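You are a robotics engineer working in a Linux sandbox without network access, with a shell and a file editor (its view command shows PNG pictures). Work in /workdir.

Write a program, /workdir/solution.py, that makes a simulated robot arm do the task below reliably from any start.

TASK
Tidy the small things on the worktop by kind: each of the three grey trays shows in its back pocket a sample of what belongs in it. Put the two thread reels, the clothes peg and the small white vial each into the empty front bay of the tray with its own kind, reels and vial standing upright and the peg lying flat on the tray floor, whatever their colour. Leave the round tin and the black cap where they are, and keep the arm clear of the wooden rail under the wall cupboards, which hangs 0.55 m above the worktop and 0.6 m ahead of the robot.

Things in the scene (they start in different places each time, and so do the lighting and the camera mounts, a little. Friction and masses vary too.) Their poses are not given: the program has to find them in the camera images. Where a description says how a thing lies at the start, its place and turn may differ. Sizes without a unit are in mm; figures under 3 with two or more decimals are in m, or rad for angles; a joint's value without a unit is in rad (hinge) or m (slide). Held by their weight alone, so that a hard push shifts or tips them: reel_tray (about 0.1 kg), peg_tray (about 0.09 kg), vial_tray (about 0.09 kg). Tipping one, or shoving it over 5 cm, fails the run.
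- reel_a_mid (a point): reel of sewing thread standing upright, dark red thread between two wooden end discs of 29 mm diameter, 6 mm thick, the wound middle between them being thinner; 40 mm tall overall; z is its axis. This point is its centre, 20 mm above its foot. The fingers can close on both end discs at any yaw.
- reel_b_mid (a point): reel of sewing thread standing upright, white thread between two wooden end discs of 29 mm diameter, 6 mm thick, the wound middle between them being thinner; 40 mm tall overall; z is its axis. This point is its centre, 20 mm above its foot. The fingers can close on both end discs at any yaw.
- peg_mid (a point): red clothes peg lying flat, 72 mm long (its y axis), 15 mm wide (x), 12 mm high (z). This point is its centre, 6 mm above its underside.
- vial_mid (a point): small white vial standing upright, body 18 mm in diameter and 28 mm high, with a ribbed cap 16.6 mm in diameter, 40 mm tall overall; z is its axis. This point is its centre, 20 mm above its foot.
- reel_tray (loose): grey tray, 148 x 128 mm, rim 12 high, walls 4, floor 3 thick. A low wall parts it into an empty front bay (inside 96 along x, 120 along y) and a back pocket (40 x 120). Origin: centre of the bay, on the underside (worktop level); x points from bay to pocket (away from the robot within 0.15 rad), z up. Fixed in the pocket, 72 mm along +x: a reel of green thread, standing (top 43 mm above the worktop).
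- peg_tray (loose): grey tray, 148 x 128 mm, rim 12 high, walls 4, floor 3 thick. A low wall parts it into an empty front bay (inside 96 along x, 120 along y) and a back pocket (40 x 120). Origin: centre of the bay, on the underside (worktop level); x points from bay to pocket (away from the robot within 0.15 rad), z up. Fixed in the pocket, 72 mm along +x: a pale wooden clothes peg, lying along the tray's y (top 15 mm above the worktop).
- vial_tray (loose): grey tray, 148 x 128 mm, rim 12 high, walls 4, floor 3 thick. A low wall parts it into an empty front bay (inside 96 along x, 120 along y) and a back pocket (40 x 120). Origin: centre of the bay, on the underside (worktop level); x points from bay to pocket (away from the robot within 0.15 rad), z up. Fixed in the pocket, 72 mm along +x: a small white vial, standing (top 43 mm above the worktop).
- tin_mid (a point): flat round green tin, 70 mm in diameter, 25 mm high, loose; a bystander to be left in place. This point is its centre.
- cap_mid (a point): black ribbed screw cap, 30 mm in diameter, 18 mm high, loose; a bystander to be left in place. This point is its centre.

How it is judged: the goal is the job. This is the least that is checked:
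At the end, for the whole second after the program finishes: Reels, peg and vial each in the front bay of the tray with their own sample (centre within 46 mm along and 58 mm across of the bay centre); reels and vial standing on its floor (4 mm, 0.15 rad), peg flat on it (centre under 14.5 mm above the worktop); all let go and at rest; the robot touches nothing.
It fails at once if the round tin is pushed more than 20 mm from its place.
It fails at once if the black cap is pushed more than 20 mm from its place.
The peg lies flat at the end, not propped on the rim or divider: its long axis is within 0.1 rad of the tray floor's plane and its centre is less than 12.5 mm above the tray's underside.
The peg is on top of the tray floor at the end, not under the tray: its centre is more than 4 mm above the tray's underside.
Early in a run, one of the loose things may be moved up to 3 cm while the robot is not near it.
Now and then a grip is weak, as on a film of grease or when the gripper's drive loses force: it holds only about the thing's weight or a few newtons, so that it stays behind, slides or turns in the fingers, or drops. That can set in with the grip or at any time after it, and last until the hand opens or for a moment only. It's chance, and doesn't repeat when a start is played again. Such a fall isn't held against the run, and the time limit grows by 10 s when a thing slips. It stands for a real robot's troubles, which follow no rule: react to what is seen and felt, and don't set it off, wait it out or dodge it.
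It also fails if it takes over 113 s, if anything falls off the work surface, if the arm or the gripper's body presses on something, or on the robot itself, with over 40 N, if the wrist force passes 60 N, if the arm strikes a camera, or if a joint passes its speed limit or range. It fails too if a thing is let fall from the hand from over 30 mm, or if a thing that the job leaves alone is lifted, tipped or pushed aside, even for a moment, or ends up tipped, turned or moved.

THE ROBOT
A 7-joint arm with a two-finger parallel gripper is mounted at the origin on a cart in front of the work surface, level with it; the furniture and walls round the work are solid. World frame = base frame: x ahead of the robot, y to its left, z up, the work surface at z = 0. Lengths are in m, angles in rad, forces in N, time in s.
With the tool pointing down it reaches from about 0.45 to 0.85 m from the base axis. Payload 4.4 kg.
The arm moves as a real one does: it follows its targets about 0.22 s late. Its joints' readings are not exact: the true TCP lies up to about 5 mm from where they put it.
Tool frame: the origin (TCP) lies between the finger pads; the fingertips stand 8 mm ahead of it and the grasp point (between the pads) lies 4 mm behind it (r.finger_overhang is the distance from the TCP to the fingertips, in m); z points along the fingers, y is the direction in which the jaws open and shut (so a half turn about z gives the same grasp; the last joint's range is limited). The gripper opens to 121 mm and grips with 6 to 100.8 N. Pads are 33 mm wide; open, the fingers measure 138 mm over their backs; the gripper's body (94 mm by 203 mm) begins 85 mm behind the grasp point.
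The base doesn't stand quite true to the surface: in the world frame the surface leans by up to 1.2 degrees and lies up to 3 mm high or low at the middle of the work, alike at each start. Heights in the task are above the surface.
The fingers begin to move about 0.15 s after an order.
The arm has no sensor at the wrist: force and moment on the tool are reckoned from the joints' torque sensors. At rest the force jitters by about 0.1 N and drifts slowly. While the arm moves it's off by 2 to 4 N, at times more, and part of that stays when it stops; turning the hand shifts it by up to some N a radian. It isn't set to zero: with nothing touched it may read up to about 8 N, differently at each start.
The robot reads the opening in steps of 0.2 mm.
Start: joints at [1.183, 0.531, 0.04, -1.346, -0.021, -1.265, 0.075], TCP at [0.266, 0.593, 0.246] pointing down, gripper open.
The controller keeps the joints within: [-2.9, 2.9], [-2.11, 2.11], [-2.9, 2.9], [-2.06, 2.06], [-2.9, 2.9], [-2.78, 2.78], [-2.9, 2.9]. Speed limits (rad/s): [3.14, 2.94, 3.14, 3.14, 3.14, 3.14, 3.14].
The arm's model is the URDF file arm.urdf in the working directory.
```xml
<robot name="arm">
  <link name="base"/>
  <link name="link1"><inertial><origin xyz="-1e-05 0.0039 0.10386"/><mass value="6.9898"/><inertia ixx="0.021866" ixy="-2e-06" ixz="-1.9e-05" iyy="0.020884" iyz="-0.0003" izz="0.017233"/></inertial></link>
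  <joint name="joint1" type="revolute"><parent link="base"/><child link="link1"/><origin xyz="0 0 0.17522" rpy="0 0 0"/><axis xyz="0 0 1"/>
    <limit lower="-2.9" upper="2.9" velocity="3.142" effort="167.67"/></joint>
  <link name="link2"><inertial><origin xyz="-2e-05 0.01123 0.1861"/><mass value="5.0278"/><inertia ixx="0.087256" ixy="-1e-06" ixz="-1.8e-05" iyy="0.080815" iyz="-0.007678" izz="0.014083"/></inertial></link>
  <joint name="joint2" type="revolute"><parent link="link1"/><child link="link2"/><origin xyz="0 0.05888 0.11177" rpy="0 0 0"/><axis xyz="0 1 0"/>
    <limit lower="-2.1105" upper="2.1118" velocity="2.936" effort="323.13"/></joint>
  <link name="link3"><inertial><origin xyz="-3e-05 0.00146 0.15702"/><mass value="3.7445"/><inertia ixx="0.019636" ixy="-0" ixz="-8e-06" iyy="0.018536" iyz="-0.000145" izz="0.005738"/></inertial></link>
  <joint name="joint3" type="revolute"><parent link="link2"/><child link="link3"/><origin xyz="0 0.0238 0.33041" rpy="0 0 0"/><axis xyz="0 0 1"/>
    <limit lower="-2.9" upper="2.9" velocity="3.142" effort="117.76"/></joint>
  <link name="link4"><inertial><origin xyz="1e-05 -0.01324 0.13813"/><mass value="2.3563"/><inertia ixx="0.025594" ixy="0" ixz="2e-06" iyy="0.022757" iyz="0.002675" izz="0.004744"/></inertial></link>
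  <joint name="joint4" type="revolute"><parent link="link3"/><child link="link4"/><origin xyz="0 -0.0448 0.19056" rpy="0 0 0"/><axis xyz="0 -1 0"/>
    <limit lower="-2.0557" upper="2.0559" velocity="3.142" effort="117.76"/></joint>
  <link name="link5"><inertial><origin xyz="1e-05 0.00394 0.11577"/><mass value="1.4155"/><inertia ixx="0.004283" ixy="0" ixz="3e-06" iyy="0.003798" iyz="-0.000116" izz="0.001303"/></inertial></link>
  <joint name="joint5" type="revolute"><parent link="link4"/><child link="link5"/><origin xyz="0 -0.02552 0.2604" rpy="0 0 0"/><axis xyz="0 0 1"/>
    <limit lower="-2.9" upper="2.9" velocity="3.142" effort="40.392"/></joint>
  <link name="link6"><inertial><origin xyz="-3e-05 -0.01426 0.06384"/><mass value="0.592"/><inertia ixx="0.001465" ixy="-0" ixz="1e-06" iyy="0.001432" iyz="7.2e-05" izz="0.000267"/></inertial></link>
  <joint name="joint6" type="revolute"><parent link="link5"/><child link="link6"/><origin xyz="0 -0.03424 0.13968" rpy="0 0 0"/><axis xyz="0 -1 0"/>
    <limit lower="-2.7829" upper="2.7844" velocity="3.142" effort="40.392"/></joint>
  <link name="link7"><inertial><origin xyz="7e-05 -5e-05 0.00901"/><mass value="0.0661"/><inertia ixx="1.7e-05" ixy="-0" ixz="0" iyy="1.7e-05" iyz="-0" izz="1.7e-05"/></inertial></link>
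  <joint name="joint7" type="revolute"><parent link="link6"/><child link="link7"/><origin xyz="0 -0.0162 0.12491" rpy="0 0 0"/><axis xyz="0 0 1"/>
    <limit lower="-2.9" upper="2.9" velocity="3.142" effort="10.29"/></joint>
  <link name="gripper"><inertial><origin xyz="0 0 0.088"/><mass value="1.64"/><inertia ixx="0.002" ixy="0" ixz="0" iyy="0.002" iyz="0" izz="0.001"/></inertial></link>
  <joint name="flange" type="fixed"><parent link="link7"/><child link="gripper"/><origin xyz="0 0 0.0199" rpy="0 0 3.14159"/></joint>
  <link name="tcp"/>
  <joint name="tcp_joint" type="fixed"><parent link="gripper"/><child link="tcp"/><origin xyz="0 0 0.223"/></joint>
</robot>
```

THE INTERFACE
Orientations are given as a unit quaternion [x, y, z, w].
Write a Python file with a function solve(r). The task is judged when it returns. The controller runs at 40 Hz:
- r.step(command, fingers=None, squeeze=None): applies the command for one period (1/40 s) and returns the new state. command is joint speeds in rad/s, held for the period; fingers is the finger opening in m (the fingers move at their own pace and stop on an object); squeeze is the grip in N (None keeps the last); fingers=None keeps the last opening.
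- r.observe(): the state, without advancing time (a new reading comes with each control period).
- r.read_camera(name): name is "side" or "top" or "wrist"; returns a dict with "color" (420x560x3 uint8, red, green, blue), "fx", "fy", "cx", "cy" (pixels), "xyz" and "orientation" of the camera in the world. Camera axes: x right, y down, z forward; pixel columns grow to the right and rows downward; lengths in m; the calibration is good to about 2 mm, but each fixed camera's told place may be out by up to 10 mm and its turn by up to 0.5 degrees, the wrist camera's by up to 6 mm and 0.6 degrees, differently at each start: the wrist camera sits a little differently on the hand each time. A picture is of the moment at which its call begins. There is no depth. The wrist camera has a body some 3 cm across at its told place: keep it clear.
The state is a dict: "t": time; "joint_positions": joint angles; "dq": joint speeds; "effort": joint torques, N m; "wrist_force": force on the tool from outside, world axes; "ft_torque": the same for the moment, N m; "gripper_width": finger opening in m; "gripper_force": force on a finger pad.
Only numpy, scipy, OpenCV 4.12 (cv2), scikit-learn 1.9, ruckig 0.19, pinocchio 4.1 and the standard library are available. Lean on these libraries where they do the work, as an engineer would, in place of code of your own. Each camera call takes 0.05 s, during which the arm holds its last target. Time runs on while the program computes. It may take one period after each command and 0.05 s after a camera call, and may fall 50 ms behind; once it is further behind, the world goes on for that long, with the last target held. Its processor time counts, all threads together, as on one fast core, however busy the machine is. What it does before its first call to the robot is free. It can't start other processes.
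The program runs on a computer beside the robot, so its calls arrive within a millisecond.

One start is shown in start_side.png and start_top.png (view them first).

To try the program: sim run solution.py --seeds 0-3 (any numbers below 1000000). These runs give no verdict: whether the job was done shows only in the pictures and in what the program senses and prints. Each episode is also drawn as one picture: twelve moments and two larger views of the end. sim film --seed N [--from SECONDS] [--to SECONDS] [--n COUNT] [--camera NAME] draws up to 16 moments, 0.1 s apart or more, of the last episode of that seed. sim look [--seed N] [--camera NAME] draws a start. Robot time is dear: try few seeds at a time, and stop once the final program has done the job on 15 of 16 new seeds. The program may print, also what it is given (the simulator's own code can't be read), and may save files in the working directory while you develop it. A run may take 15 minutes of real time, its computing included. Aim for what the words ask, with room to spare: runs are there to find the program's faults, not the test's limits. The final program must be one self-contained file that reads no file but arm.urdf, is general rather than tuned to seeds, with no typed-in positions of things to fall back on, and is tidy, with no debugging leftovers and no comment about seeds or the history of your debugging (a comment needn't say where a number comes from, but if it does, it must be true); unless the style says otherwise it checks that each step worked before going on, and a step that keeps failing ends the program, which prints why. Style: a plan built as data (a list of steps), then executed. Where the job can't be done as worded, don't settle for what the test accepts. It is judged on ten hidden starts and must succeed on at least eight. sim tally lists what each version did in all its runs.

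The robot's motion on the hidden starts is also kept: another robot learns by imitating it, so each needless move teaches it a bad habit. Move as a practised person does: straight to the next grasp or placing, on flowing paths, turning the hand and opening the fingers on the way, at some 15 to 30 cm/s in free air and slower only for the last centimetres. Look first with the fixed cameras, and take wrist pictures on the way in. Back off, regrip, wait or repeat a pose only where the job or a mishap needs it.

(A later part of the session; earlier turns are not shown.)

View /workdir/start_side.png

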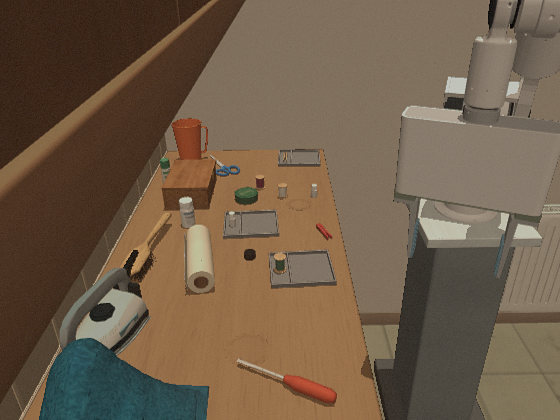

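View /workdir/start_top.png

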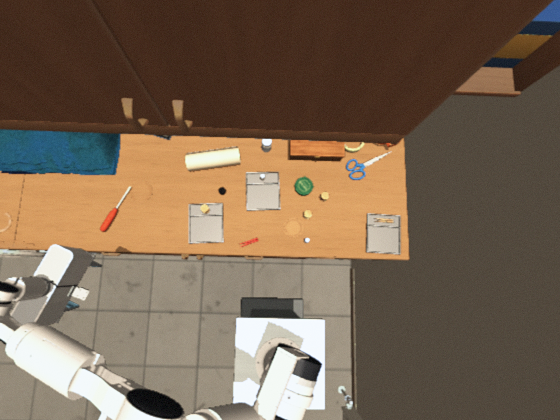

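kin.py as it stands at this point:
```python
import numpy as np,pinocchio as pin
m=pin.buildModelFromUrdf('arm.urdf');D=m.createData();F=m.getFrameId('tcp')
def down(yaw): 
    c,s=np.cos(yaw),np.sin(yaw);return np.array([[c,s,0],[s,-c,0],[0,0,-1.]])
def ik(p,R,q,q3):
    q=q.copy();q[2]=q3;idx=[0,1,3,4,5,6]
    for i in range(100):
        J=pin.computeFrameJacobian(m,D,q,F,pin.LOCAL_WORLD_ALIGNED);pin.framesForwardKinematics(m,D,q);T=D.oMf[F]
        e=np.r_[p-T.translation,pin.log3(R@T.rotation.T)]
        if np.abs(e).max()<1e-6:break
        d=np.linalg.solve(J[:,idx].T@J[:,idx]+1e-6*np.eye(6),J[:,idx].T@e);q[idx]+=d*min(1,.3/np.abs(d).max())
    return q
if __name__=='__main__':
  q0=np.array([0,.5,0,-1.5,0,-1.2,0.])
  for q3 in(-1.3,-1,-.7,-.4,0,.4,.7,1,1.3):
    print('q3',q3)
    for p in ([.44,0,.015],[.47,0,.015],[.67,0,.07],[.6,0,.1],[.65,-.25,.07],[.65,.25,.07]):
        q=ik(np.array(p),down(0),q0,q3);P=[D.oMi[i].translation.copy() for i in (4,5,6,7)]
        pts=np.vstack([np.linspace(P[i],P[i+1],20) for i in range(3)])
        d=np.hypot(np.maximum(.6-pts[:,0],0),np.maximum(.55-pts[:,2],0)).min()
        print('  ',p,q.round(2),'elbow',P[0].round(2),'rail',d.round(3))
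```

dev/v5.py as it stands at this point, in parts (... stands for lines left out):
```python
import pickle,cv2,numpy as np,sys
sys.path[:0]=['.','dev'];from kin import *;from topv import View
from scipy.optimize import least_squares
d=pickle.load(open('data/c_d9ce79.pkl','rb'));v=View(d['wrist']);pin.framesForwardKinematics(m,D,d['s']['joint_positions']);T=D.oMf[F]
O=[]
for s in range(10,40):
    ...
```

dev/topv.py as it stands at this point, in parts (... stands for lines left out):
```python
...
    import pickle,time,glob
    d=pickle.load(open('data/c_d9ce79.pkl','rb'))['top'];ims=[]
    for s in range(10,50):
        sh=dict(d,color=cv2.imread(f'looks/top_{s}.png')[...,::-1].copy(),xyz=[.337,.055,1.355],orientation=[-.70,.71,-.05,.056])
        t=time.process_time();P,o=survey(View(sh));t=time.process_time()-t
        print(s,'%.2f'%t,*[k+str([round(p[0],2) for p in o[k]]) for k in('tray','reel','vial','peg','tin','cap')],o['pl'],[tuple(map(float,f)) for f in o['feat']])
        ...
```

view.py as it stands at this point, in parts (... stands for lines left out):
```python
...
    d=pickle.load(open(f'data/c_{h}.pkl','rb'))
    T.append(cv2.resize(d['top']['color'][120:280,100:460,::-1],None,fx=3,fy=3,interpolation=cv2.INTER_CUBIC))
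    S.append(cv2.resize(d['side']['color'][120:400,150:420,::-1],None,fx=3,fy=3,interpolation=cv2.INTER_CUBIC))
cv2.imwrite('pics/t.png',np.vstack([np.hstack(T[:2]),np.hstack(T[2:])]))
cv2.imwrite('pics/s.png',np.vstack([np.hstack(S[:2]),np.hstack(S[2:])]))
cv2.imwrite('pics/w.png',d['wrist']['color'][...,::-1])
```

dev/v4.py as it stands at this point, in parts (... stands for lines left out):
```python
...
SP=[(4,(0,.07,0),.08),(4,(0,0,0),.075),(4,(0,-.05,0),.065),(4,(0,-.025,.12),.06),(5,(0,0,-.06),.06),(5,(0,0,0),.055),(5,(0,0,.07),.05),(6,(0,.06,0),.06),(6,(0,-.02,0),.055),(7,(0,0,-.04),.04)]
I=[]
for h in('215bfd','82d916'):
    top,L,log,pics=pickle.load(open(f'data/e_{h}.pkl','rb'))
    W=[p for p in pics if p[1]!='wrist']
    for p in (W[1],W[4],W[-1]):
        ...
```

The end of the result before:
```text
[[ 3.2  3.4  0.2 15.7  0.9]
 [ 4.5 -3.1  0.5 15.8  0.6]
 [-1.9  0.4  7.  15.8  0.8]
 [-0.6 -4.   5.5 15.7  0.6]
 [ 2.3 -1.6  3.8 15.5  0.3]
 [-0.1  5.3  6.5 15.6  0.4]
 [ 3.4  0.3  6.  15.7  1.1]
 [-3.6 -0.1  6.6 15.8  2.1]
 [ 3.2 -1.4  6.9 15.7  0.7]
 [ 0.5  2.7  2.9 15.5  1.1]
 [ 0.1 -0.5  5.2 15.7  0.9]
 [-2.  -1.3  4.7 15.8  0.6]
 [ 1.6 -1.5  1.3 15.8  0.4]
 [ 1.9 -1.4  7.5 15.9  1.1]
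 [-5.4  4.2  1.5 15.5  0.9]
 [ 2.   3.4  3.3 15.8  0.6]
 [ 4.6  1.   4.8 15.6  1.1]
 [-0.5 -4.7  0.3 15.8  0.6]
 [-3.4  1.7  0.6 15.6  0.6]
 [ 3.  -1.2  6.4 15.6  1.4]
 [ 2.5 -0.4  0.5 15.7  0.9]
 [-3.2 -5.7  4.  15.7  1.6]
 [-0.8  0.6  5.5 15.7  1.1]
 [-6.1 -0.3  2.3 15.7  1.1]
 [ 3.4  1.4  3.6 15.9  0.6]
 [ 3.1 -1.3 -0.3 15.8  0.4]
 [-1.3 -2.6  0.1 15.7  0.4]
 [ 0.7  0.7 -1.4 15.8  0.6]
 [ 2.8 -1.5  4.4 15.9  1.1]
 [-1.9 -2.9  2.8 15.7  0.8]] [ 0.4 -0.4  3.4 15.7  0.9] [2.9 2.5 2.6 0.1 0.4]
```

```bash
cd /workdir; cat > solution.py <<'E'
"""Sort two thread reels, a clothes peg and a vial into the trays that show their kind.

The top camera gives the layout, from which a list of pick and put steps is built. Wrist
pictures taken on the way in refine each goal, and one on the way out checks each placing.
After a mishap, steps that find the thing and, if need be, stand it up are added to the list.

Positions are in the worktop frame: the base frame, levelled to the worktop. A hand pose is
[x, y, z, yaw, pitch, swing]: the TCP, the turn about the vertical, the lean about the jaw
axis, and the angle of joint 3, which swings the elbow aside and down, away from the rail.
"""
from collections import Counter, deque, namedtuple
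from dataclasses import dataclass
from itertools import permutations, product

import cv2
import numpy as np
import pinocchio as pin
import ruckig
from scipy.optimize import least_squares
from scipy.spatial.transform import Rotation

cv2.setNumThreads(1)

# ---------------------------------------------------------------- the cell

DT = 1 / 40
X, Y, Z, YAW, PITCH, SWING = range(6)
# The base stands the same way at each start; the worktop's lean and height were measured by touch.
WORKTOP = pin.SE3(pin.rpy.rpyToMatrix(0.0151, 0.004, 0.0), np.array([0.0, 0.0, 0.0039]))
RAIL_X, RAIL_Z = 0.60, 0.55

# Spheres round elbow, forearm and wrist: (joint, centre in the joint's frame, radius).
ARM_SPHERES = [(4, (0, 0.05, 0), 0.075), (4, (0, -0.02, 0), 0.07), (4, (0, -0.025, 0.14), 0.055),
               (5, (0, 0, -0.06), 0.055), (5, (0, 0, 0), 0.055), (5, (0, 0, 0.07), 0.045),
               (6, (0, 0.06, 0), 0.05), (6, (0, -0.02, 0), 0.05)]
# Boxes round the gripper's body, its plug and the camera: (low, high corner) in the tool frame.
HAND_BOXES = [((-0.047, -0.102, -0.20), (0.047, 0.102, -0.089)),
              ((-0.068, -0.030, -0.20), (0.0, 0.030, -0.105)),
              ((0.0, 0.0, -0.225), (0.098, 0.044, -0.182))]
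FINGER_TIP, FINGER_ROOT, FINGER_HALF_WIDTH, FINGER_THICKNESS = 0.008, -0.089, 0.017, 0.011
PAD_CORNER_X, PAD_CORNER_Z = 0.0157, 0.005  # tip corners of the blue pads
BODY_EDGE_X = 0.023                         # where the body cuts off the wrist camera's view

TRAY_LENGTH, TRAY_WIDTH, TRAY_RIM, TRAY_FLOOR = 0.148, 0.128, 0.012, 0.003
BAY_X, DIVIDER_X, SAMPLE_X = -0.022, 0.028, 0.050  # from the middle of the tray

# parts: the cylinders a round thing is made of, as (radius, from, to, colour) along its axis.
Kind = namedtuple("Kind", "name length width height parts")
REEL = Kind("reel", 0.029, 0.029, 0.040,
            ((0.0145, 0.0, 0.006, "wood"), (0.012, 0.006, 0.034, None), (0.0145, 0.034, 0.040, "wood")))
VIAL = Kind("vial", 0.018, 0.018, 0.040,
            ((0.009, 0.0, 0.028, "white"), (0.007, 0.028, 0.031, "white"), (0.0083, 0.031, 0.040, "white")))
PEG = Kind("peg", 0.072, 0.015, 0.012, ())
TIN = Kind("tin", 0.070, 0.070, 0.025, ((0.035, 0.0, 0.025, "green"),))
CAP = Kind("cap", 0.030, 0.030, 0.018, ((0.015, 0.0, 0.018, "black"),))
TRAY = Kind("tray", TRAY_LENGTH, TRAY_WIDTH, TRAY_RIM, ())

# ---------------------------------------------------------------- how to move

CRUISE = 0.085        # TCP height: a carried thing clears the samples, the wrist clears the rail
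SPEED = 0.27
CREEP = 0.012
TIP_GAP = 0.0025      # fingertips above the surface at a grasp
GRASP_PLAY = 0.020    # opening beyond the thing's width before a grasp
RELEASE_PLAY = 0.012  # and on letting go
SQUEEZE = 10.0
LEAN = np.pi / 4      # a fallen thing is taken leaning one way and stood up leaning the other
SWINGS = (-0.55, -0.85, -1.1, -1.35, -1.55)
MAX_MISHAPS = 4       # per thing


class Mishap(Exception):
    """A step did not work, but may if the thing is found and taken again."""


class Failure(Exception):
    """The job cannot go on."""


@dataclass(eq=False)
class Thing:
    name: str
    kind: Kind
    xy: np.ndarray
    yaw: float = 0.0       # long axis of a peg or tray; foot-to-top direction of a fallen thing
    fallen: bool = False
    seen_close: bool = False
    holds: Kind = None     # a tray's sample
    home: "Thing" = None   # the tray a thing belongs in

    @property
    def size(self):
        k = self.kind
        return np.array([k.height, k.width, k.width] if self.fallen else [k.length, k.width, k.height])

    def to_world(self, local):
        return self.xy + np.asarray(local) @ turn(self.yaw).T

    def to_local(self, xy):
        return (xy - self.xy) @ turn(self.yaw)


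# ---------------------------------------------------------------- geometry

def turn(angle):
    c, s = np.cos(angle), np.sin(angle)
    return np.array([[c, -s], [s, c]])


def heading(angle):
    return np.array([np.cos(angle), np.sin(angle)])


def hand_rotation(yaw, pitch):
    c, s, cp, sp = np.cos(yaw), np.sin(yaw), np.cos(pitch), np.sin(pitch)
    return np.array([[c * cp, s, c * sp], [s * cp, -c, s * sp], [sp, 0.0, -cp]])


def equal_yaws(yaw, period):
    """The hand yaws, within a little over half a turn either way, that match yaw."""
    yaws = yaw % period + period * np.arange(-24, 25)
    return yaws[np.abs(yaws) < 3.7]


def box_corners(box):
    return np.array(list(product(*zip(*box))))


def outline(corners, spacing=0.006):
    """Points along the lines that join the corners."""
    corners = np.array(corners)
    return np.vstack([np.linspace(a, b, int(np.linalg.norm(b - a) / spacing) + 2)
                      for a, b in zip(corners, corners[1:])])


def rectangle(length, width):
    return outline(np.array([(1, 1), (1, -1), (-1, -1), (-1, 1), (1, 1)]) * (length / 2, width / 2))


CIRCLE = heading(np.linspace(0, 2 * np.pi, 32, endpoint=False)).T
HAND_CORNERS = np.vstack([box_corners(box) for box in HAND_BOXES])
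TRAY_WALLS = np.vstack([rectangle(TRAY_LENGTH, TRAY_WIDTH), rectangle(0.096, 0.120) + (BAY_X, 0)])


# ---------------------------------------------------------------- pictures

class View:
    """A picture, and where the camera stood."""

    def __init__(self, shot):
        self.rgb = shot["color"]
        self.K = np.array([[shot["fx"], 0, shot["cx"]], [0, shot["fy"], shot["cy"]], [0, 0, 1]])
        self.R = WORKTOP.rotation.T @ Rotation.from_quat(shot["orientation"]).as_matrix()
        self.origin = WORKTOP.actInv(np.array(shot["xyz"], float))
        self.visible = np.ones(self.rgb.shape[:2], np.uint8)

    def project(self, points):
        rays = (points - self.origin) @ self.R @ self.K.T
        return rays[..., :2] / rays[..., 2:]

    def slide(self, points, z):
        """Where the lines of sight through the points reach height z."""
        rays = points - self.origin
        return self.origin[:2] + rays[..., :2] * (z - self.origin[2]) / rays[..., 2:]

    def hide(self, points):
        cv2.fillConvexPoly(self.visible, cv2.convexHull(self.project(points).astype(np.int32)), 0)


class Patch:
    """Part of a picture resampled on a level plane. Rows run along x, columns along y."""

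    def __init__(self, view, centre, half_size, z, cell):
        half = np.ceil(np.broadcast_to(half_size, 2) / cell).astype(int)
        self.view, self.z, self.cell, self.corner = view, z, cell, centre - half * cell
        axes = np.column_stack([(0, cell, 0), (cell, 0, 0), np.r_[self.corner, z] - view.origin])
        warp, size = view.K @ view.R.T @ axes, tuple(2 * half[::-1] + 1)
        flags = cv2.INTER_LINEAR | cv2.WARP_INVERSE_MAP
        rgb = cv2.warpPerspective(view.rgb, warp, size, flags=flags, borderMode=cv2.BORDER_REPLICATE)
        self.visible = cv2.warpPerspective(view.visible, warp, size, flags=flags).astype(np.float32)
        # Differences between log colours hardly change with brightness or shadow.
        self.r, self.g, self.b = cv2.split(cv2.log(rgb.astype(np.float32) + 8))

    def xy(self, cells):
        return self.corner + np.asarray(cells) * self.cell

    def all_xy(self):
        return self.xy(np.moveaxis(np.indices(self.r.shape), 0, -1))

    def colour(self, name):
        """How well each cell matches a colour, from 0 to 1."""
        warmth, redness = self.r - self.b, self.r - self.g
        if name == "wood":
            return ramp(warmth, 0.45, 0.7) * ramp(redness, 0.75, 0.55)
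        if name == "red":
            return ramp(redness, 0.65, 0.95) * ramp(self.b - self.g, 0.25, 0.1)
        if name == "green":
            return ramp(redness, 0.0, -0.3)
        if name == "black":
            return ramp(self.r, 4.1, 3.6)
        grey = ramp(warmth, 0.85, 0.55) * ramp(np.abs(redness), 0.45, 0.3)
        return grey if name == "grey" else grey * ramp(self.g, 3.4, 5.0)


def ramp(values, zero, one):
    return np.clip((values - zero) / (one - zero), 0, 1)


def correlate(image, kernel):
    return cv2.filter2D(image.astype(np.float32), -1, kernel.astype(np.float32),
                        borderType=cv2.BORDER_REPLICATE)


def kernel_grid(radius, cell, yaw=0.0):
    n = int(radius / cell) + 1
    return np.tensordot(turn(-yaw), np.mgrid[-n:n + 1, -n:n + 1] * cell, 1)


def spot_score(image, radius, cell):
    """How far a disc stands out from its surroundings on all sides but one."""
    x, y = kernel_grid(radius + 0.010, cell)
    beyond = np.hypot(x, y) - radius
    side = np.round(np.arctan2(y, x) / np.pi * 4) % 8
    masks = [beyond < -0.001] + [(beyond > 0.003) & (beyond < 0.010) & (side == k) for k in range(8)]
    inside, *around = [correlate(image, mask / mask.sum()) for mask in masks]
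    return inside - np.sort(around, axis=0)[-2]


def bar_kernels(kind, yaw, cell, band):
    """Bands just inside and just outside a rectangular thing's outline."""
    x, y = kernel_grid(np.hypot(kind.length, kind.width) / 2 + band, cell, yaw)
    beyond = np.maximum(np.abs(x) - kind.length / 2, np.abs(y) - kind.width / 2)
    core, body, whole = (ramp(beyond - edge, cell / 2, -cell / 2) for edge in (-band, 0, band))
    return body - core, whole - body


def bar_score(image, kind, yaws, cell):
    """How far a rectangle stands out from its surroundings, and at which of the yaws."""
    kernels = (bar_kernels(kind, yaw, cell, 0.012) for yaw in yaws)
    scores = np.array([correlate(image, inner / inner.sum() - outer / outer.sum()) for inner, outer in kernels])
    return scores.max(0), yaws[scores.argmax(0)]


def peaks(score, count, spacing, least):
    """The cells of the highest separate maxima."""
    score, found = score.astype(np.float32), []
    while len(found) < count:
        _, value, _, (col, row) = cv2.minMaxLoc(score)
        if value < least:
            break
        found.append((row, col))
        cv2.circle(score, (col, row), int(spacing), -1.0, -1)
    return found


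def disc(cells):
    return cv2.getStructuringElement(cv2.MORPH_ELLIPSE, (cells, cells))


# ---------------------------------------------------------------- the top camera

def overview(view):
    """The worktop within the arm's reach, with colours relative to its wood."""
    patch = Patch(view, np.array([0.55, 0.0]), (0.22, 0.66), TRAY_RIM, 0.003)
    for channel in (patch.r, patch.g, patch.b):
        channel -= np.median(channel[::3, ::3])
    return patch


def survey_trays(patch):
    """The three trays. The vial's pocket shows no wood, the peg's the longest piece of it."""
    pale, grid = patch.b - patch.r, patch.all_xy()
    grey = ramp(pale, 0, 0.45) * (patch.g - patch.r < 0.65)
    score, yaw = bar_score(grey, TRAY, np.linspace(-0.2, 0.2, 11), patch.cell)
    trays, wood = [], {}
    for cell in peaks(score, 3, 0.11 / patch.cell, 0.5):
        tray = Thing("tray", TRAY, patch.xy(cell), yaw[cell])
        x, y = np.moveaxis(tray.to_local(grid), -1, 0)
        floor = np.median(pale[(np.abs(x - BAY_X) < 0.035) & (np.abs(y) < 0.045)])
        wood[tray] = y[(np.abs(x - SAMPLE_X) < 0.018) & (np.abs(y) < 0.05) & (pale < 0.6 * floor)]
        trays.append(tray)
    if len(trays) < 3:
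        raise Failure("the top camera shows fewer than three trays")
    trays.sort(key=lambda tray: len(wood[tray]))
    trays[1:] = sorted(trays[1:], key=lambda tray: np.std(wood[tray]))
    for tray, kind in zip(trays, (VIAL, REEL, PEG)):
        tray.name, tray.holds = f"{kind.name} tray", kind
    return trays


def survey_things(patch, trays):
    """The loose things, the most distinctive first, so that none is taken for another."""
    r, g, b, grid = patch.r, patch.g, patch.b, patch.all_xy()
    free = ~np.any([covers(tray, grid, 0.006) for tray in trays], axis=0)
    thin_red = cv2.morphologyEx(np.clip(r - g, 0, 0.6), cv2.MORPH_TOPHAT, disc(9))
    peg_score, peg_yaw = bar_score(thin_red, PEG, np.arange(0, np.pi, np.pi / 18), patch.cell)
    wooden = (cv2.blur(b - r, (5, 5)) < 0.4) & (cv2.blur(g - r, (5, 5)) > -0.1)
    searches = [(TIN, 1, spot_score(np.clip(g - r - 0.3, 0, 0.4) * (g > b - 0.2), 0.035, patch.cell), 0.08),
                (CAP, 1, spot_score(-r, 0.015, patch.cell), 0.4),
                (PEG, 1, peg_score, 0.15),
                (VIAL, 1, spot_score(np.minimum(b, b - r) * (g - r < 0.6), 0.009, patch.cell), 0.25),
                (REEL, 2, spot_score((g + b) / 2, 0.0145, patch.cell) * wooden, 0.08)]
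    things = []
    for kind, count, score, least in searches:
        cells = peaks(score * free, count, 0.03 / patch.cell, least)
        if len(cells) < count:
            raise Failure(f"the top camera shows {len(cells)} of {count} things of the kind '{kind.name}'")
        for number, cell in enumerate(cells, 1):
            thing = Thing(f"{kind.name} {number}" if count > 1 else kind.name, kind,
                          patch.view.slide(np.r_[patch.xy(cell), patch.z], kind.height),
                          peg_yaw[cell] if kind is PEG else 0.0,
                          home=next((tray for tray in trays if tray.holds is kind), None))
            free &= ~covers(thing, grid, 0.014)
            things.append(thing)
    return things


def covers(thing, xy, margin):
    local = np.abs(thing.to_local(xy))
    length, width = thing.size[:2] / 2 + margin
    if thing.kind.parts and not thing.fallen:
        return np.hypot(local[..., 0], local[..., 1]) < width
    return (local[..., 0] < length) & (local[..., 1] < width)


def survey_surroundings(patch, known):
    """The y of the wall where the worktop ends on the right, and the outlines of other clutter."""
    other = (np.abs(patch.b - patch.r) > 0.25) | (np.abs(patch.g - patch.r) > 0.15)
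    _, labels, stats, _ = cv2.connectedComponentsWithStats(
        cv2.morphologyEx((~other).astype(np.uint8), cv2.MORPH_OPEN, disc(3)))
    worktop = labels == 1 + stats[1:, cv2.CC_STAT_AREA].argmax()
    front, right = np.argmax(worktop.mean(1) > 0.4), np.argmax(worktop.mean(0) > 0.3)
    grid = patch.all_xy()
    other &= ~np.any([covers(thing, grid, 0.018) for thing in known], axis=0)
    other[:front + 6] = other[:, :right + 6] = False
    other = cv2.morphologyEx(other.astype(np.uint8), cv2.MORPH_OPEN, disc(3))
    wall = patch.view.slide(np.r_[patch.xy((front, right)), patch.z], 0.0)[Y]
    return wall, grid[other > cv2.erode(other, disc(3))][::2]


class Scene:
    """What is known of the worktop."""

    def __init__(self, view):
        self.first_look = overview(view)
        self.trays = survey_trays(self.first_look)
        self.things = survey_things(self.first_look, self.trays)
        self.wall, self.clutter = survey_surroundings(self.first_look, self.trays + self.things)
        self.top_errors = []
        self.top_error = np.zeros(2)

    def update(self, thing, xy, yaw):
        """Take in a wrist sighting. A first one also tells how far out the top camera is."""
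        error = xy - thing.xy + self.top_error
        first = not thing.seen_close
        thing.xy, thing.yaw, thing.seen_close = xy, yaw, True
        if first and np.linalg.norm(error) < 0.028:
            self.top_errors.append(error)
            shift = np.median(self.top_errors, axis=0) - self.top_error
            self.top_error = self.top_error + shift
            self.wall, self.clutter = self.wall + shift[Y], self.clutter + shift
            for other in self.trays + self.things:
                if not other.seen_close:
                    other.xy = other.xy + shift

    def floor(self, xy):
        return TRAY_FLOOR if any(covers(tray, xy, 0.0) for tray in self.trays) else 0.0

    def is_another(self, thing, xy):
        """Whether something else that is known stands at xy."""
        return (any(np.linalg.norm(tray.to_world((SAMPLE_X, 0)) - xy) < (0.016 if tray.seen_close else 0.028)
                    for tray in self.trays)
                or any(covers(other, xy, 0.003) for other in self.things if other is not thing))

    def obstacles(self, without, near, radius):
        """Points on the upper edges of everything near a place."""
        outlines = [(self.clutter, 0.06)]
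        for tray in self.trays:
            kind = tray.holds
            sample = rectangle(kind.width, kind.length) if kind is PEG else CIRCLE[::2] * kind.width / 2
            outlines += [(tray.to_world(TRAY_WALLS), TRAY_RIM),
                         (tray.to_world(sample + (SAMPLE_X, 0)), TRAY_FLOOR + kind.height)]
        for thing in self.things:
            if thing is not without:
                length, width, height = thing.size
                edge = rectangle(length, width) if length != width else CIRCLE * width / 2
                outlines.append((thing.to_world(edge), TRAY_FLOOR + height))
        points = np.vstack([np.column_stack([xy, np.full(len(xy), z)]) for xy, z in outlines])
        return points[np.linalg.norm(points[:, :2] - near, axis=1) < radius]


def is_home(thing):
    """Whether the thing stands, or the peg lies, wholly on the floor of its bay."""
    length, width, _ = thing.size
    edge = thing.to_world(rectangle(length, width) if thing.kind is PEG else CIRCLE * width / 2)
    return not thing.fallen and np.all(np.abs(thing.home.to_local(edge) - (BAY_X, 0)) < (0.048, 0.060))


# ---------------------------------------------------------------- the wrist camera

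Sighting = namedtuple("Sighting", "score xy yaw")


def mount_error(view, tool, opening):
    """How far the wrist camera sits from its told place, from where it sees the pads' corners."""
    colours = np.log(view.rgb + 8.0)
    blueness = colours[..., 2] - colours[..., 0]
    _, labels, stats, middles = cv2.connectedComponentsWithStats(
        (blueness > np.percentile(blueness, 99.3) - 0.27).astype(np.uint8))
    pads = sorted(1 + np.argsort(-stats[1:, cv2.CC_STAT_AREA])[:2], key=lambda label: middles[label, 0])
    if len(pads) < 2:
        raise Failure("the wrist camera does not show both finger pads")
    seen, corners = [], []
    for label, inward in zip(pads, (1, -1)):
        pixels = np.argwhere(labels == label)[:, ::-1]
        for front, slant in ((1, -1.0), (-1, 0.2)):
            seen.append(pixels[np.argmax(pixels @ (inward, slant))] + (inward / 2, -front / 2))
            corners.append((front * PAD_CORNER_X, -inward * opening / 2, PAD_CORNER_Z))

    def misfit(error):
        return (view.project((np.array(corners) - error) @ tool.rotation.T + tool.translation) - seen).ravel()

    return least_squares(misfit, np.zeros(3), bounds=(-0.012, 0.012), loss="soft_l1").x


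def edge_directions(channels, faint):
    """Edge directions as doubled-angle vectors, of length near 1 whatever the edge's contrast."""
    xx = xy = yy = 0
    for channel in channels:
        smooth = cv2.GaussianBlur(channel, (5, 5), 0.7)
        dx, dy = cv2.Sobel(smooth, -1, 0, 1, scale=1 / 8), cv2.Sobel(smooth, -1, 1, 0, scale=1 / 8)
        xx, xy, yy = xx + dx * dx, xy + dx * dy, yy + dy * dy
    strength = xx + yy + faint ** 2
    return (xx - yy) / strength, 2 * xy / strength


def draw_round(patch, kind, centre, axis):
    """How a round thing would look in the patch: a shaded drawing, and its coloured area."""
    across = np.cross(axis, (1.0, 0, 0) if axis[Z] > 0.5 else (0, 0, 1.0))
    ring = CIRCLE @ np.array([across, np.cross(axis, across)])
    foot = centre - axis * kind.height / 2
    eye = (patch.view.origin - foot) @ axis
    middle = patch.view.slide(centre, patch.z)
    shapes = []
    for radius, *ends, colour in sorted(kind.parts, key=lambda part: -abs((part[1] + part[2]) / 2 - eye)):
        far, near = [(patch.view.slide(foot + axis * end + ring * radius, patch.z) - middle) / patch.cell
                     for end in sorted(ends, key=lambda end: -abs(end - eye))]
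        shapes += [(np.vstack([far, near]), colour)]
    shapes.append((near, colour))
    half = int(max(np.abs(points).max() for points, _ in shapes)) + 4
    drawing, coloured = np.zeros((2, 2 * half + 1, 2 * half + 1), np.uint8)
    for number, (points, colour) in enumerate(shapes, 1):
        hull = cv2.convexHull(np.round((points[:, ::-1] + half) * 16).astype(np.int32))
        cv2.fillConvexPoly(drawing, hull, 60 * number, cv2.LINE_8, 4)
        cv2.fillConvexPoly(coloured, hull, int(colour is not None), cv2.LINE_8, 4)
    return drawing.astype(np.float32), coloured


def sight_round(view, kind, near, radius, floor, fallen=False):
    """Places near a point where a round thing's edges and colour show, standing or on its side."""
    z = floor + (kind.width if fallen else kind.height) / 2
    patch = Patch(view, near, radius + kind.width / 2 + 0.018, z, max(0.0007, kind.width / 36))
    edges = [e * patch.visible for e in edge_directions((patch.r, patch.b), 0.03)]
    colour = patch.colour(kind.parts[0][3]) * patch.visible
    yaws = np.arange(0, np.pi, np.pi / 18) if fallen else np.zeros(1)
    scores = []
    for yaw in yaws:
        axis = np.r_[heading(yaw), 0.0] if fallen else np.array([0, 0, 1.0])
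        drawing, coloured = draw_round(patch, kind, np.r_[near, z], axis)
        model = edge_directions((drawing,), 20.0)
        weight = np.hypot(*model)
        shape = sum(map(correlate, edges, model)) / np.maximum(correlate(patch.visible, weight), 0.7 * weight.sum())
        tint = correlate(colour, coloured) / np.maximum(correlate(patch.visible, coloured), 0.5 * coloured.sum())
        scores.append(shape * ramp(tint, 0.15, 0.6))
    score, best = np.max(scores, 0), np.argmax(scores, 0)
    cells = peaks(score, 4, 0.012 / patch.cell, 0.3)
    return [Sighting(score[c], patch.xy(c), yaws[best[c]]) for c in cells
            if np.linalg.norm(patch.xy(c) - near) <= radius]


def sight_peg(view, near, radius, floor):
    """Red shapes of the peg's size near a point."""
    patch = Patch(view, near, radius + PEG.length / 2, floor + PEG.height / 2, 0.001)
    red = ((patch.colour("red") > 0.5) & (patch.visible > 0)).astype(np.uint8)
    count, labels, stats, _ = cv2.connectedComponentsWithStats(cv2.morphologyEx(red, cv2.MORPH_CLOSE, disc(7)))
    sightings = []
    for label in range(1, count):
        if stats[label, cv2.CC_STAT_AREA] < 300:
            continue
        hull = cv2.convexHull(np.argwhere(labels == label).astype(np.int32))
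        moments = cv2.moments(hull)
        yaw = np.arctan2(2 * moments["mu11"], moments["mu20"] - moments["mu02"]) / 2
        local = patch.xy(hull[:, 0]) @ turn(yaw)
        length, width = np.ptp(local, axis=0)
        if abs(length - PEG.length - 0.002) < 0.008 and 0.008 < width < 0.026:
            sightings.append(Sighting(1.0, turn(yaw) @ (local.min(0) + local.max(0)) / 2, yaw))
    return sightings


def sight_tray(view, tray, radius):
    """The place near the tray's last one where grey meets wood along its outline."""
    patch = Patch(view, tray.xy, radius + 0.10, 0.75 * TRAY_RIM, 0.002)
    contrast = (patch.colour("grey") - 0.5) * patch.visible
    score, yaw = bar_score(contrast, TRAY, tray.yaw + np.array([-0.03, 0, 0.03]), patch.cell)
    score *= np.linalg.norm(patch.all_xy() - tray.xy, axis=-1) < radius
    sightings = []
    for row, col in peaks(score, 1, 1, 0.25):
        beside = score[[row - 4, row + 4, row, row], [col, col, col - 4, col + 4]]
        if score[row, col] > beside.max() + 0.05:
            sightings.append(Sighting(score[row, col], patch.xy((row, col)), yaw[row, col]))
    return sightings


def sight(view, scene, thing, radius):
    """The likeliest sighting of a thing near its last known place, or None."""
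    floor = scene.floor(thing.xy)
    if thing.kind is TRAY:
        return next(iter(sight_tray(view, thing, radius)), None)
    if thing.kind is PEG:
        sightings = sight_peg(view, thing.xy, radius, floor)
    else:
        sightings = sight_round(view, thing.kind, thing.xy, radius, floor, thing.fallen)
    return max((s for s in sightings if not scene.is_another(thing, s.xy)), default=None,
               key=lambda s: s.score - 3 * np.linalg.norm(s.xy - thing.xy))
E
cat > dev/t_top.py <<'E'
import sys,pickle,time;sys.path.insert(0,'.')
from solution import *
d=pickle.load(open('data/c_d9ce79.pkl','rb'))['top'];ims=[]
S=range(int(sys.argv[1]),int(sys.argv[2]))
for s in S:
    sh=dict(d,color=cv2.imread(f'looks/top_{s}.png')[...,::-1].copy(),xyz=[.337,.055,1.355],orientation=[-.70,.71,-.05,.056])
    t=time.process_time();v=View(sh);im=v.rgb[...,::-1].copy()
    try:
        sc=Scene(v);t=time.process_time()-t
        C=dict(reel=(0,0,255),vial=(255,0,255),peg=(255,255,0),tin=(0,255,255),cap=(0,255,0))
        for o in sc.things+sc.trays: cv2.circle(im,tuple(v.project(np.r_[o.xy,o.kind.height]).round().astype(int)),8,C[(o.holds or o.kind).name],1)
        for p in sc.clutter: im[tuple(v.project(np.r_[p,.012]).round().astype(int)[::-1])]=(255,0,0)
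        cv2.line(im,*[tuple(v.project(np.r_[x,sc.wall,0]).round().astype(int)) for x in(.4,.7)],(0,255,0))
        W=[o for o in sc.things if o.home]
        print(s,'%.2f wallgap %.3f xmax %.2f rmin %.2f'%(t,min(o.xy[1] for o in sc.trays)-sc.wall,max(o.xy[0] for o in W),min(np.hypot(*o.xy) for o in W)))
    except Failure as e: print(s,e)
    ims.append(cv2.resize(im[125:275,100:440],None,fx=1.4,fy=1.4))
cv2.imwrite('pics/t.png',np.vstack([np.hstack(ims[i:i+4]) for i in range(0,len(ims),4)]))
E
cat > dev/t_wr.py <<'E'
import sys,pickle,time;sys.path.insert(0,'.')
from solution import *;import kin
def tool(s): pin.framesForwardKinematics(kin.m,kin.D,s['joint_positions']);return WORKTOP.actInv(kin.D.oMf[kin.F])
for h in('215bfd','82d916'):
    top,L,log,pics=pickle.load(open(f'data/e_{h}.pkl','rb'));sc=Scene(View(top))
    W=[p for p in pics if p[1]=='wrist'];err=mount_error(View(W[0][3]),tool(W[0][2]),W[0][2]['gripper_width']);print(err,sc.wall)
    for o in sc.things+sc.trays:
        print(o.name,o.xy.round(3));out=[]
        for i,p in enumerate(W[1:],1):
            v=View(p[3]);T=tool(p[2]);v.origin+=T.rotation@err;w=p[2]['gripper_width']/2
            for b in[((-.018,w-.001,-.089),(.018,w+.012,.009)),((-.018,-w+.001,-.089),(.018,-w-.012,.009)),((-.05,-.11,-.089),(.023,.11,-.089))]:v.hide(box_corners(b)@T.rotation.T+T.translation)
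            l=T.actInv(np.r_[o.xy,0])
            if -.07<l[0]<.14 and abs(l[1]-.02)<.17:
                t=time.process_time();s=sight(v,sc,o,.055);t=time.process_time()-t
                out.append(f'{i}:'+('-' if s is None else '%.2f(%.1f,%.1f%s)'%(s.score,*(s.xy-o.xy)*1000,',%.2f'%s.yaw if s.yaw else '')))
        print('   ',*out,'%.0f ms'%(t*1000))
E
python3 dev/t_top.py 10 50 | paste - -; python3 dev/t_wr.py
```

View /workdir/pics/t.png

```text
10 0.21 wallgap 0.131 xmax 0.61 rmin 0.53	11 0.20 wallgap 0.116 xmax 0.54 rmin 0.41
12 0.20 wallgap 0.104 xmax 0.64 rmin 0.42	13 0.20 wallgap 0.164 xmax 0.57 rmin 0.51
14 0.20 wallgap 0.155 xmax 0.59 rmin 0.42	15 0.20 wallgap 0.278 xmax 0.63 rmin 0.42
16 0.20 wallgap 0.194 xmax 0.48 rmin 0.43	17 0.20 wallgap 0.122 xmax 0.58 rmin 0.56
18 0.20 wallgap 0.119 xmax 0.57 rmin 0.43	19 0.21 wallgap 0.116 xmax 0.57 rmin 0.46
20 0.20 wallgap 0.110 xmax 0.76 rmin 0.45	21 0.20 wallgap 0.143 xmax 0.75 rmin 0.42
22 0.19 wallgap 0.185 xmax 0.55 rmin 0.44	23 0.19 wallgap 0.119 xmax 0.59 rmin 0.43
24 0.20 wallgap 0.191 xmax 0.62 rmin 0.45	25 0.20 wallgap 0.101 xmax 0.47 rmin 0.43
26 0.19 wallgap 0.209 xmax 0.59 rmin 0.42	27 0.19 wallgap 0.170 xmax 0.57 rmin 0.46
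28 0.20 wallgap 0.194 xmax 0.55 rmin 0.50	29 0.19 wallgap 0.134 xmax 0.62 rmin 0.50
30 0.20 wallgap 0.212 xmax 0.45 rmin 0.41	31 0.20 wallgap 0.110 xmax 0.61 rmin 0.50
32 0.20 wallgap 0.167 xmax 0.51 rmin 0.41	33 0.21 wallgap 0.125 xmax 0.46 rmin 0.41
34 0.20 wallgap 0.203 xmax 0.60 rmin 0.47	35 0.20 wallgap 0.104 xmax 0.53 rmin 0.44
36 0.20 wallgap 0.110 xmax 0.54 rmin 0.40	37 0.20 wallgap 0.155 xmax 0.53 rmin 0.49
38 0.20 wallgap 0.203 xmax 0.54 rmin 0.42	39 0.20 wallgap 0.182 xmax 0.61 rmin 0.50
40 0.19 wallgap 0.254 xmax 0.62 rmin 0.42	41 0.20 wallgap 0.107 xmax 0.54 rmin 0.40
42 0.20 wallgap 0.170 xmax 0.54 rmin 0.47	43 0.19 wallgap 0.110 xmax 0.60 rmin 0.48
44 0.20 wallgap 0.110 xmax 0.57 rmin 0.43	45 0.19 wallgap 0.119 xmax 0.55 rmin 0.42
46 0.20 wallgap 0.149 xmax 0.54 rmin 0.47	47 0.21 wallgap 0.110 xmax 0.57 rmin 0.47
48 0.20 wallgap 0.113 xmax 0.55 rmin 0.49	49 0.20 wallgap 0.134 xmax 0.57 rmin 0.50
[ 0.00181773 -0.00145644  0.0045578 ] -0.48186381386354393
tin [ 0.634 -0.077]
    12:- 19:0.62(-1.9,3.9) 20:0.83(-1.9,3.9) 21:0.85(-1.9,3.9) 22:0.82(0.0,3.9) 23:0.80(0.0,3.9) 24:0.82(0.0,3.9) 6 ms
cap [0.528 0.263]
    2:0.69(-0.8,2.5) 3:0.57(0.8,6.7) 4:0.59(-3.3,3.3) 5:- 6:0.54(-1.7,5.8) 7:- 8:- 9:0.57(2.5,3.3) 10:0.59(2.5,3.3) 11:0.56(0.8,7.5) 13 ms
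peg [ 0.568 -0.162]
    14:1.00(-6.9,3.0,0.44) 15:- 18:1.00(-3.3,4.3,0.42) 19:1.00(-3.2,4.2,0.41) 20:1.00(-3.5,4.0,0.42) 21:1.00(-3.7,4.0,0.42) 22:1.00(-3.3,4.2,0.41) 23:1.00(-3.2,4.7,0.39) 24:1.00(-3.0,4.6,0.41) 25:1.00(-0.4,4.9,0.41) 1 ms
vial [0.58 0.21]
    5:0.69(-16.8,-6.3) 6:0.60(-16.1,-6.3) 7:0.38(-14.0,-5.6) 8:0.67(-15.4,-5.6) 9:0.62(-15.4,-4.9) 10:0.63(-15.4,-6.3) 11:0.61(-14.7,-7.0) 12:0.63(-15.4,-7.0) 15 ms
reel 1 [ 0.425 -0.069]
    13:0.43(-4.8,2.4) 14:- 15:0.50(-3.2,4.0) 16:0.59(-3.2,4.0) 17:0.58(-3.2,4.0) 18:0.63(-4.0,4.8) 13 ms
reel 2 [ 0.516 -0.087]
    12:0.45(-4.0,3.2) 13:0.47(-4.0,6.4) 14:0.47(-3.2,7.3) 15:0.64(-2.4,6.4) 16:0.61(-2.4,6.4) 17:0.62(-2.4,6.4) 18:0.58(-2.4,7.3) 19:0.62(-1.6,6.4) 20:0.53(-2.4,6.4) 21:0.53(-2.4,6.4) 22:0.58(-2.4,8.1) 23:- 24:- 12 ms
vial tray [ 0.469 -0.366]
    25:0.47(-2.0,2.0,-0.04) 26:0.63(-2.0,4.0,-0.07) 27:0.68(-2.0,4.0,-0.07) 28:0.76(-2.0,4.0,-0.07) 7 ms
reel tray [0.589 0.426]
    1:0.58(-4.0,4.0,-0.12) 2:0.69(-4.0,4.0,-0.12) 3:0.79(-4.0,6.0,-0.12) 4:0.72(-4.0,6.0,-0.12) 5:0.33(-6.0,-14.0,-0.15) 7 ms
peg tray [0.514 0.099]
    6:0.27(-2.0,10.0,-0.11) 7:0.36(-2.0,8.0,-0.11) 9:0.40(-2.0,6.0,-0.11) 10:0.55(-2.0,6.0,-0.08) 11:0.61(-2.0,6.0,-0.08) 12:0.71(-2.0,6.0,-0.11) 13:0.84(-2.0,6.0,-0.11) 14:0.48(-2.0,4.0,-0.11) 7 ms
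[-0.00500426  0.00440149 -0.00206866] -0.46382811118357303
tin [ 0.655 -0.074]
    10:- 11:- 12:0.38(5.8,-11.7) 18:0.84(9.7,-17.5) 19:0.87(9.7,-17.5) 20:0.86(9.7,-17.5) 6 ms
cap [0.564 0.215]
    5:0.67(10.8,-14.2) 6:0.73(10.8,-10.0) 7:0.78(10.8,-10.8) 8:0.79(10.8,-11.7) 9:0.82(10.8,-14.2) 10:0.72(10.8,-14.2) 11:0.61(10.8,-14.2) 11 ms
peg [ 0.478 -0.138]
    13:1.00(7.0,-16.5,-0.78) 14:1.00(7.7,-16.8,-0.77) 15:1.00(7.0,-15.5,-0.78) 16:1.00(7.0,-15.5,-0.79) 17:1.00(7.4,-15.2,-0.74) 21:1.00(7.0,-15.5,-0.78) 22:1.00(7.3,-15.3,-0.79) 23:1.00(7.8,-15.3,-0.79) 24:1.00(7.8,-15.2,-0.79) 25:1.00(7.8,-15.2,-0.79) 26:1.00(7.8,-14.7,-0.79) 27:1.00(7.8,-14.2,-0.79) 28:1.00(7.9,-14.1,-0.80) 1 ms
vial [ 0.604 -0.151]
    13:0.75(3.5,-14.0) 14:0.76(2.8,-14.0) 15:0.65(2.1,-14.0) 16:0.53(4.2,-14.0) 17:0.70(2.8,-14.7) 18:0.79(4.9,-15.4) 19:0.74(6.3,-16.1) 20:0.70(6.3,-16.1) 21:0.68(2.8,-16.1) 24 ms
reel 1 [0.513 0.272]
    3:0.50(6.4,-16.1) 4:0.56(7.2,-16.9) 5:0.57(8.1,-16.1) 6:0.52(7.2,-15.3) 7:0.57(5.6,-14.5) 8:0.49(7.2,-16.1) 9:0.48(7.2,-15.3) 12 ms
reel 2 [ 0.396 -0.16 ]
    22:0.38(23.4,-13.7) 23:0.56(27.4,-15.3) 24:0.51(28.2,-15.3) 25:0.54(28.2,-15.3) 26:0.46(27.4,-16.1) 27:0.45(27.4,-15.3) 28:0.47(27.4,-15.3) 12 ms
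vial tray [ 0.454 -0.279]
    15:0.33(6.0,-12.0,-0.01) 16:0.40(6.0,-12.0,-0.04) 17:0.38(6.0,-12.0,-0.04) 21:0.48(6.0,-14.0,-0.04) 22:0.61(6.0,-14.0,-0.04) 23:0.87(6.0,-14.0,-0.01) 24:0.73(6.0,-14.0,-0.04) 25:0.80(6.0,-14.0,-0.04) 26:0.87(6.0,-14.0,-0.04) 27:0.77(6.0,-14.0,-0.04) 28:0.69(8.0,-14.0,-0.04) 7 ms
reel tray [0.523 0.432]
    1:0.54(10.0,-16.0) 2:0.65(10.0,-16.0) 3:0.79(10.0,-16.0) 4:0.70(12.0,-14.0) 5:0.66(12.0,-14.0,-0.03) 6:0.56(12.0,-16.0,-0.03) 7:0.30(12.0,-16.0,-0.03) 7 ms
peg tray [0.541 0.057]
    9:0.73(6.0,-16.0,-0.12) 10:0.73(6.0,-16.0,-0.12) 11:0.69(6.0,-16.0,-0.12) 12:0.69(6.0,-16.0,-0.12) 13:0.75(6.0,-16.0,-0.12) 14:0.45(4.0,-18.0,-0.12) 7 ms
```

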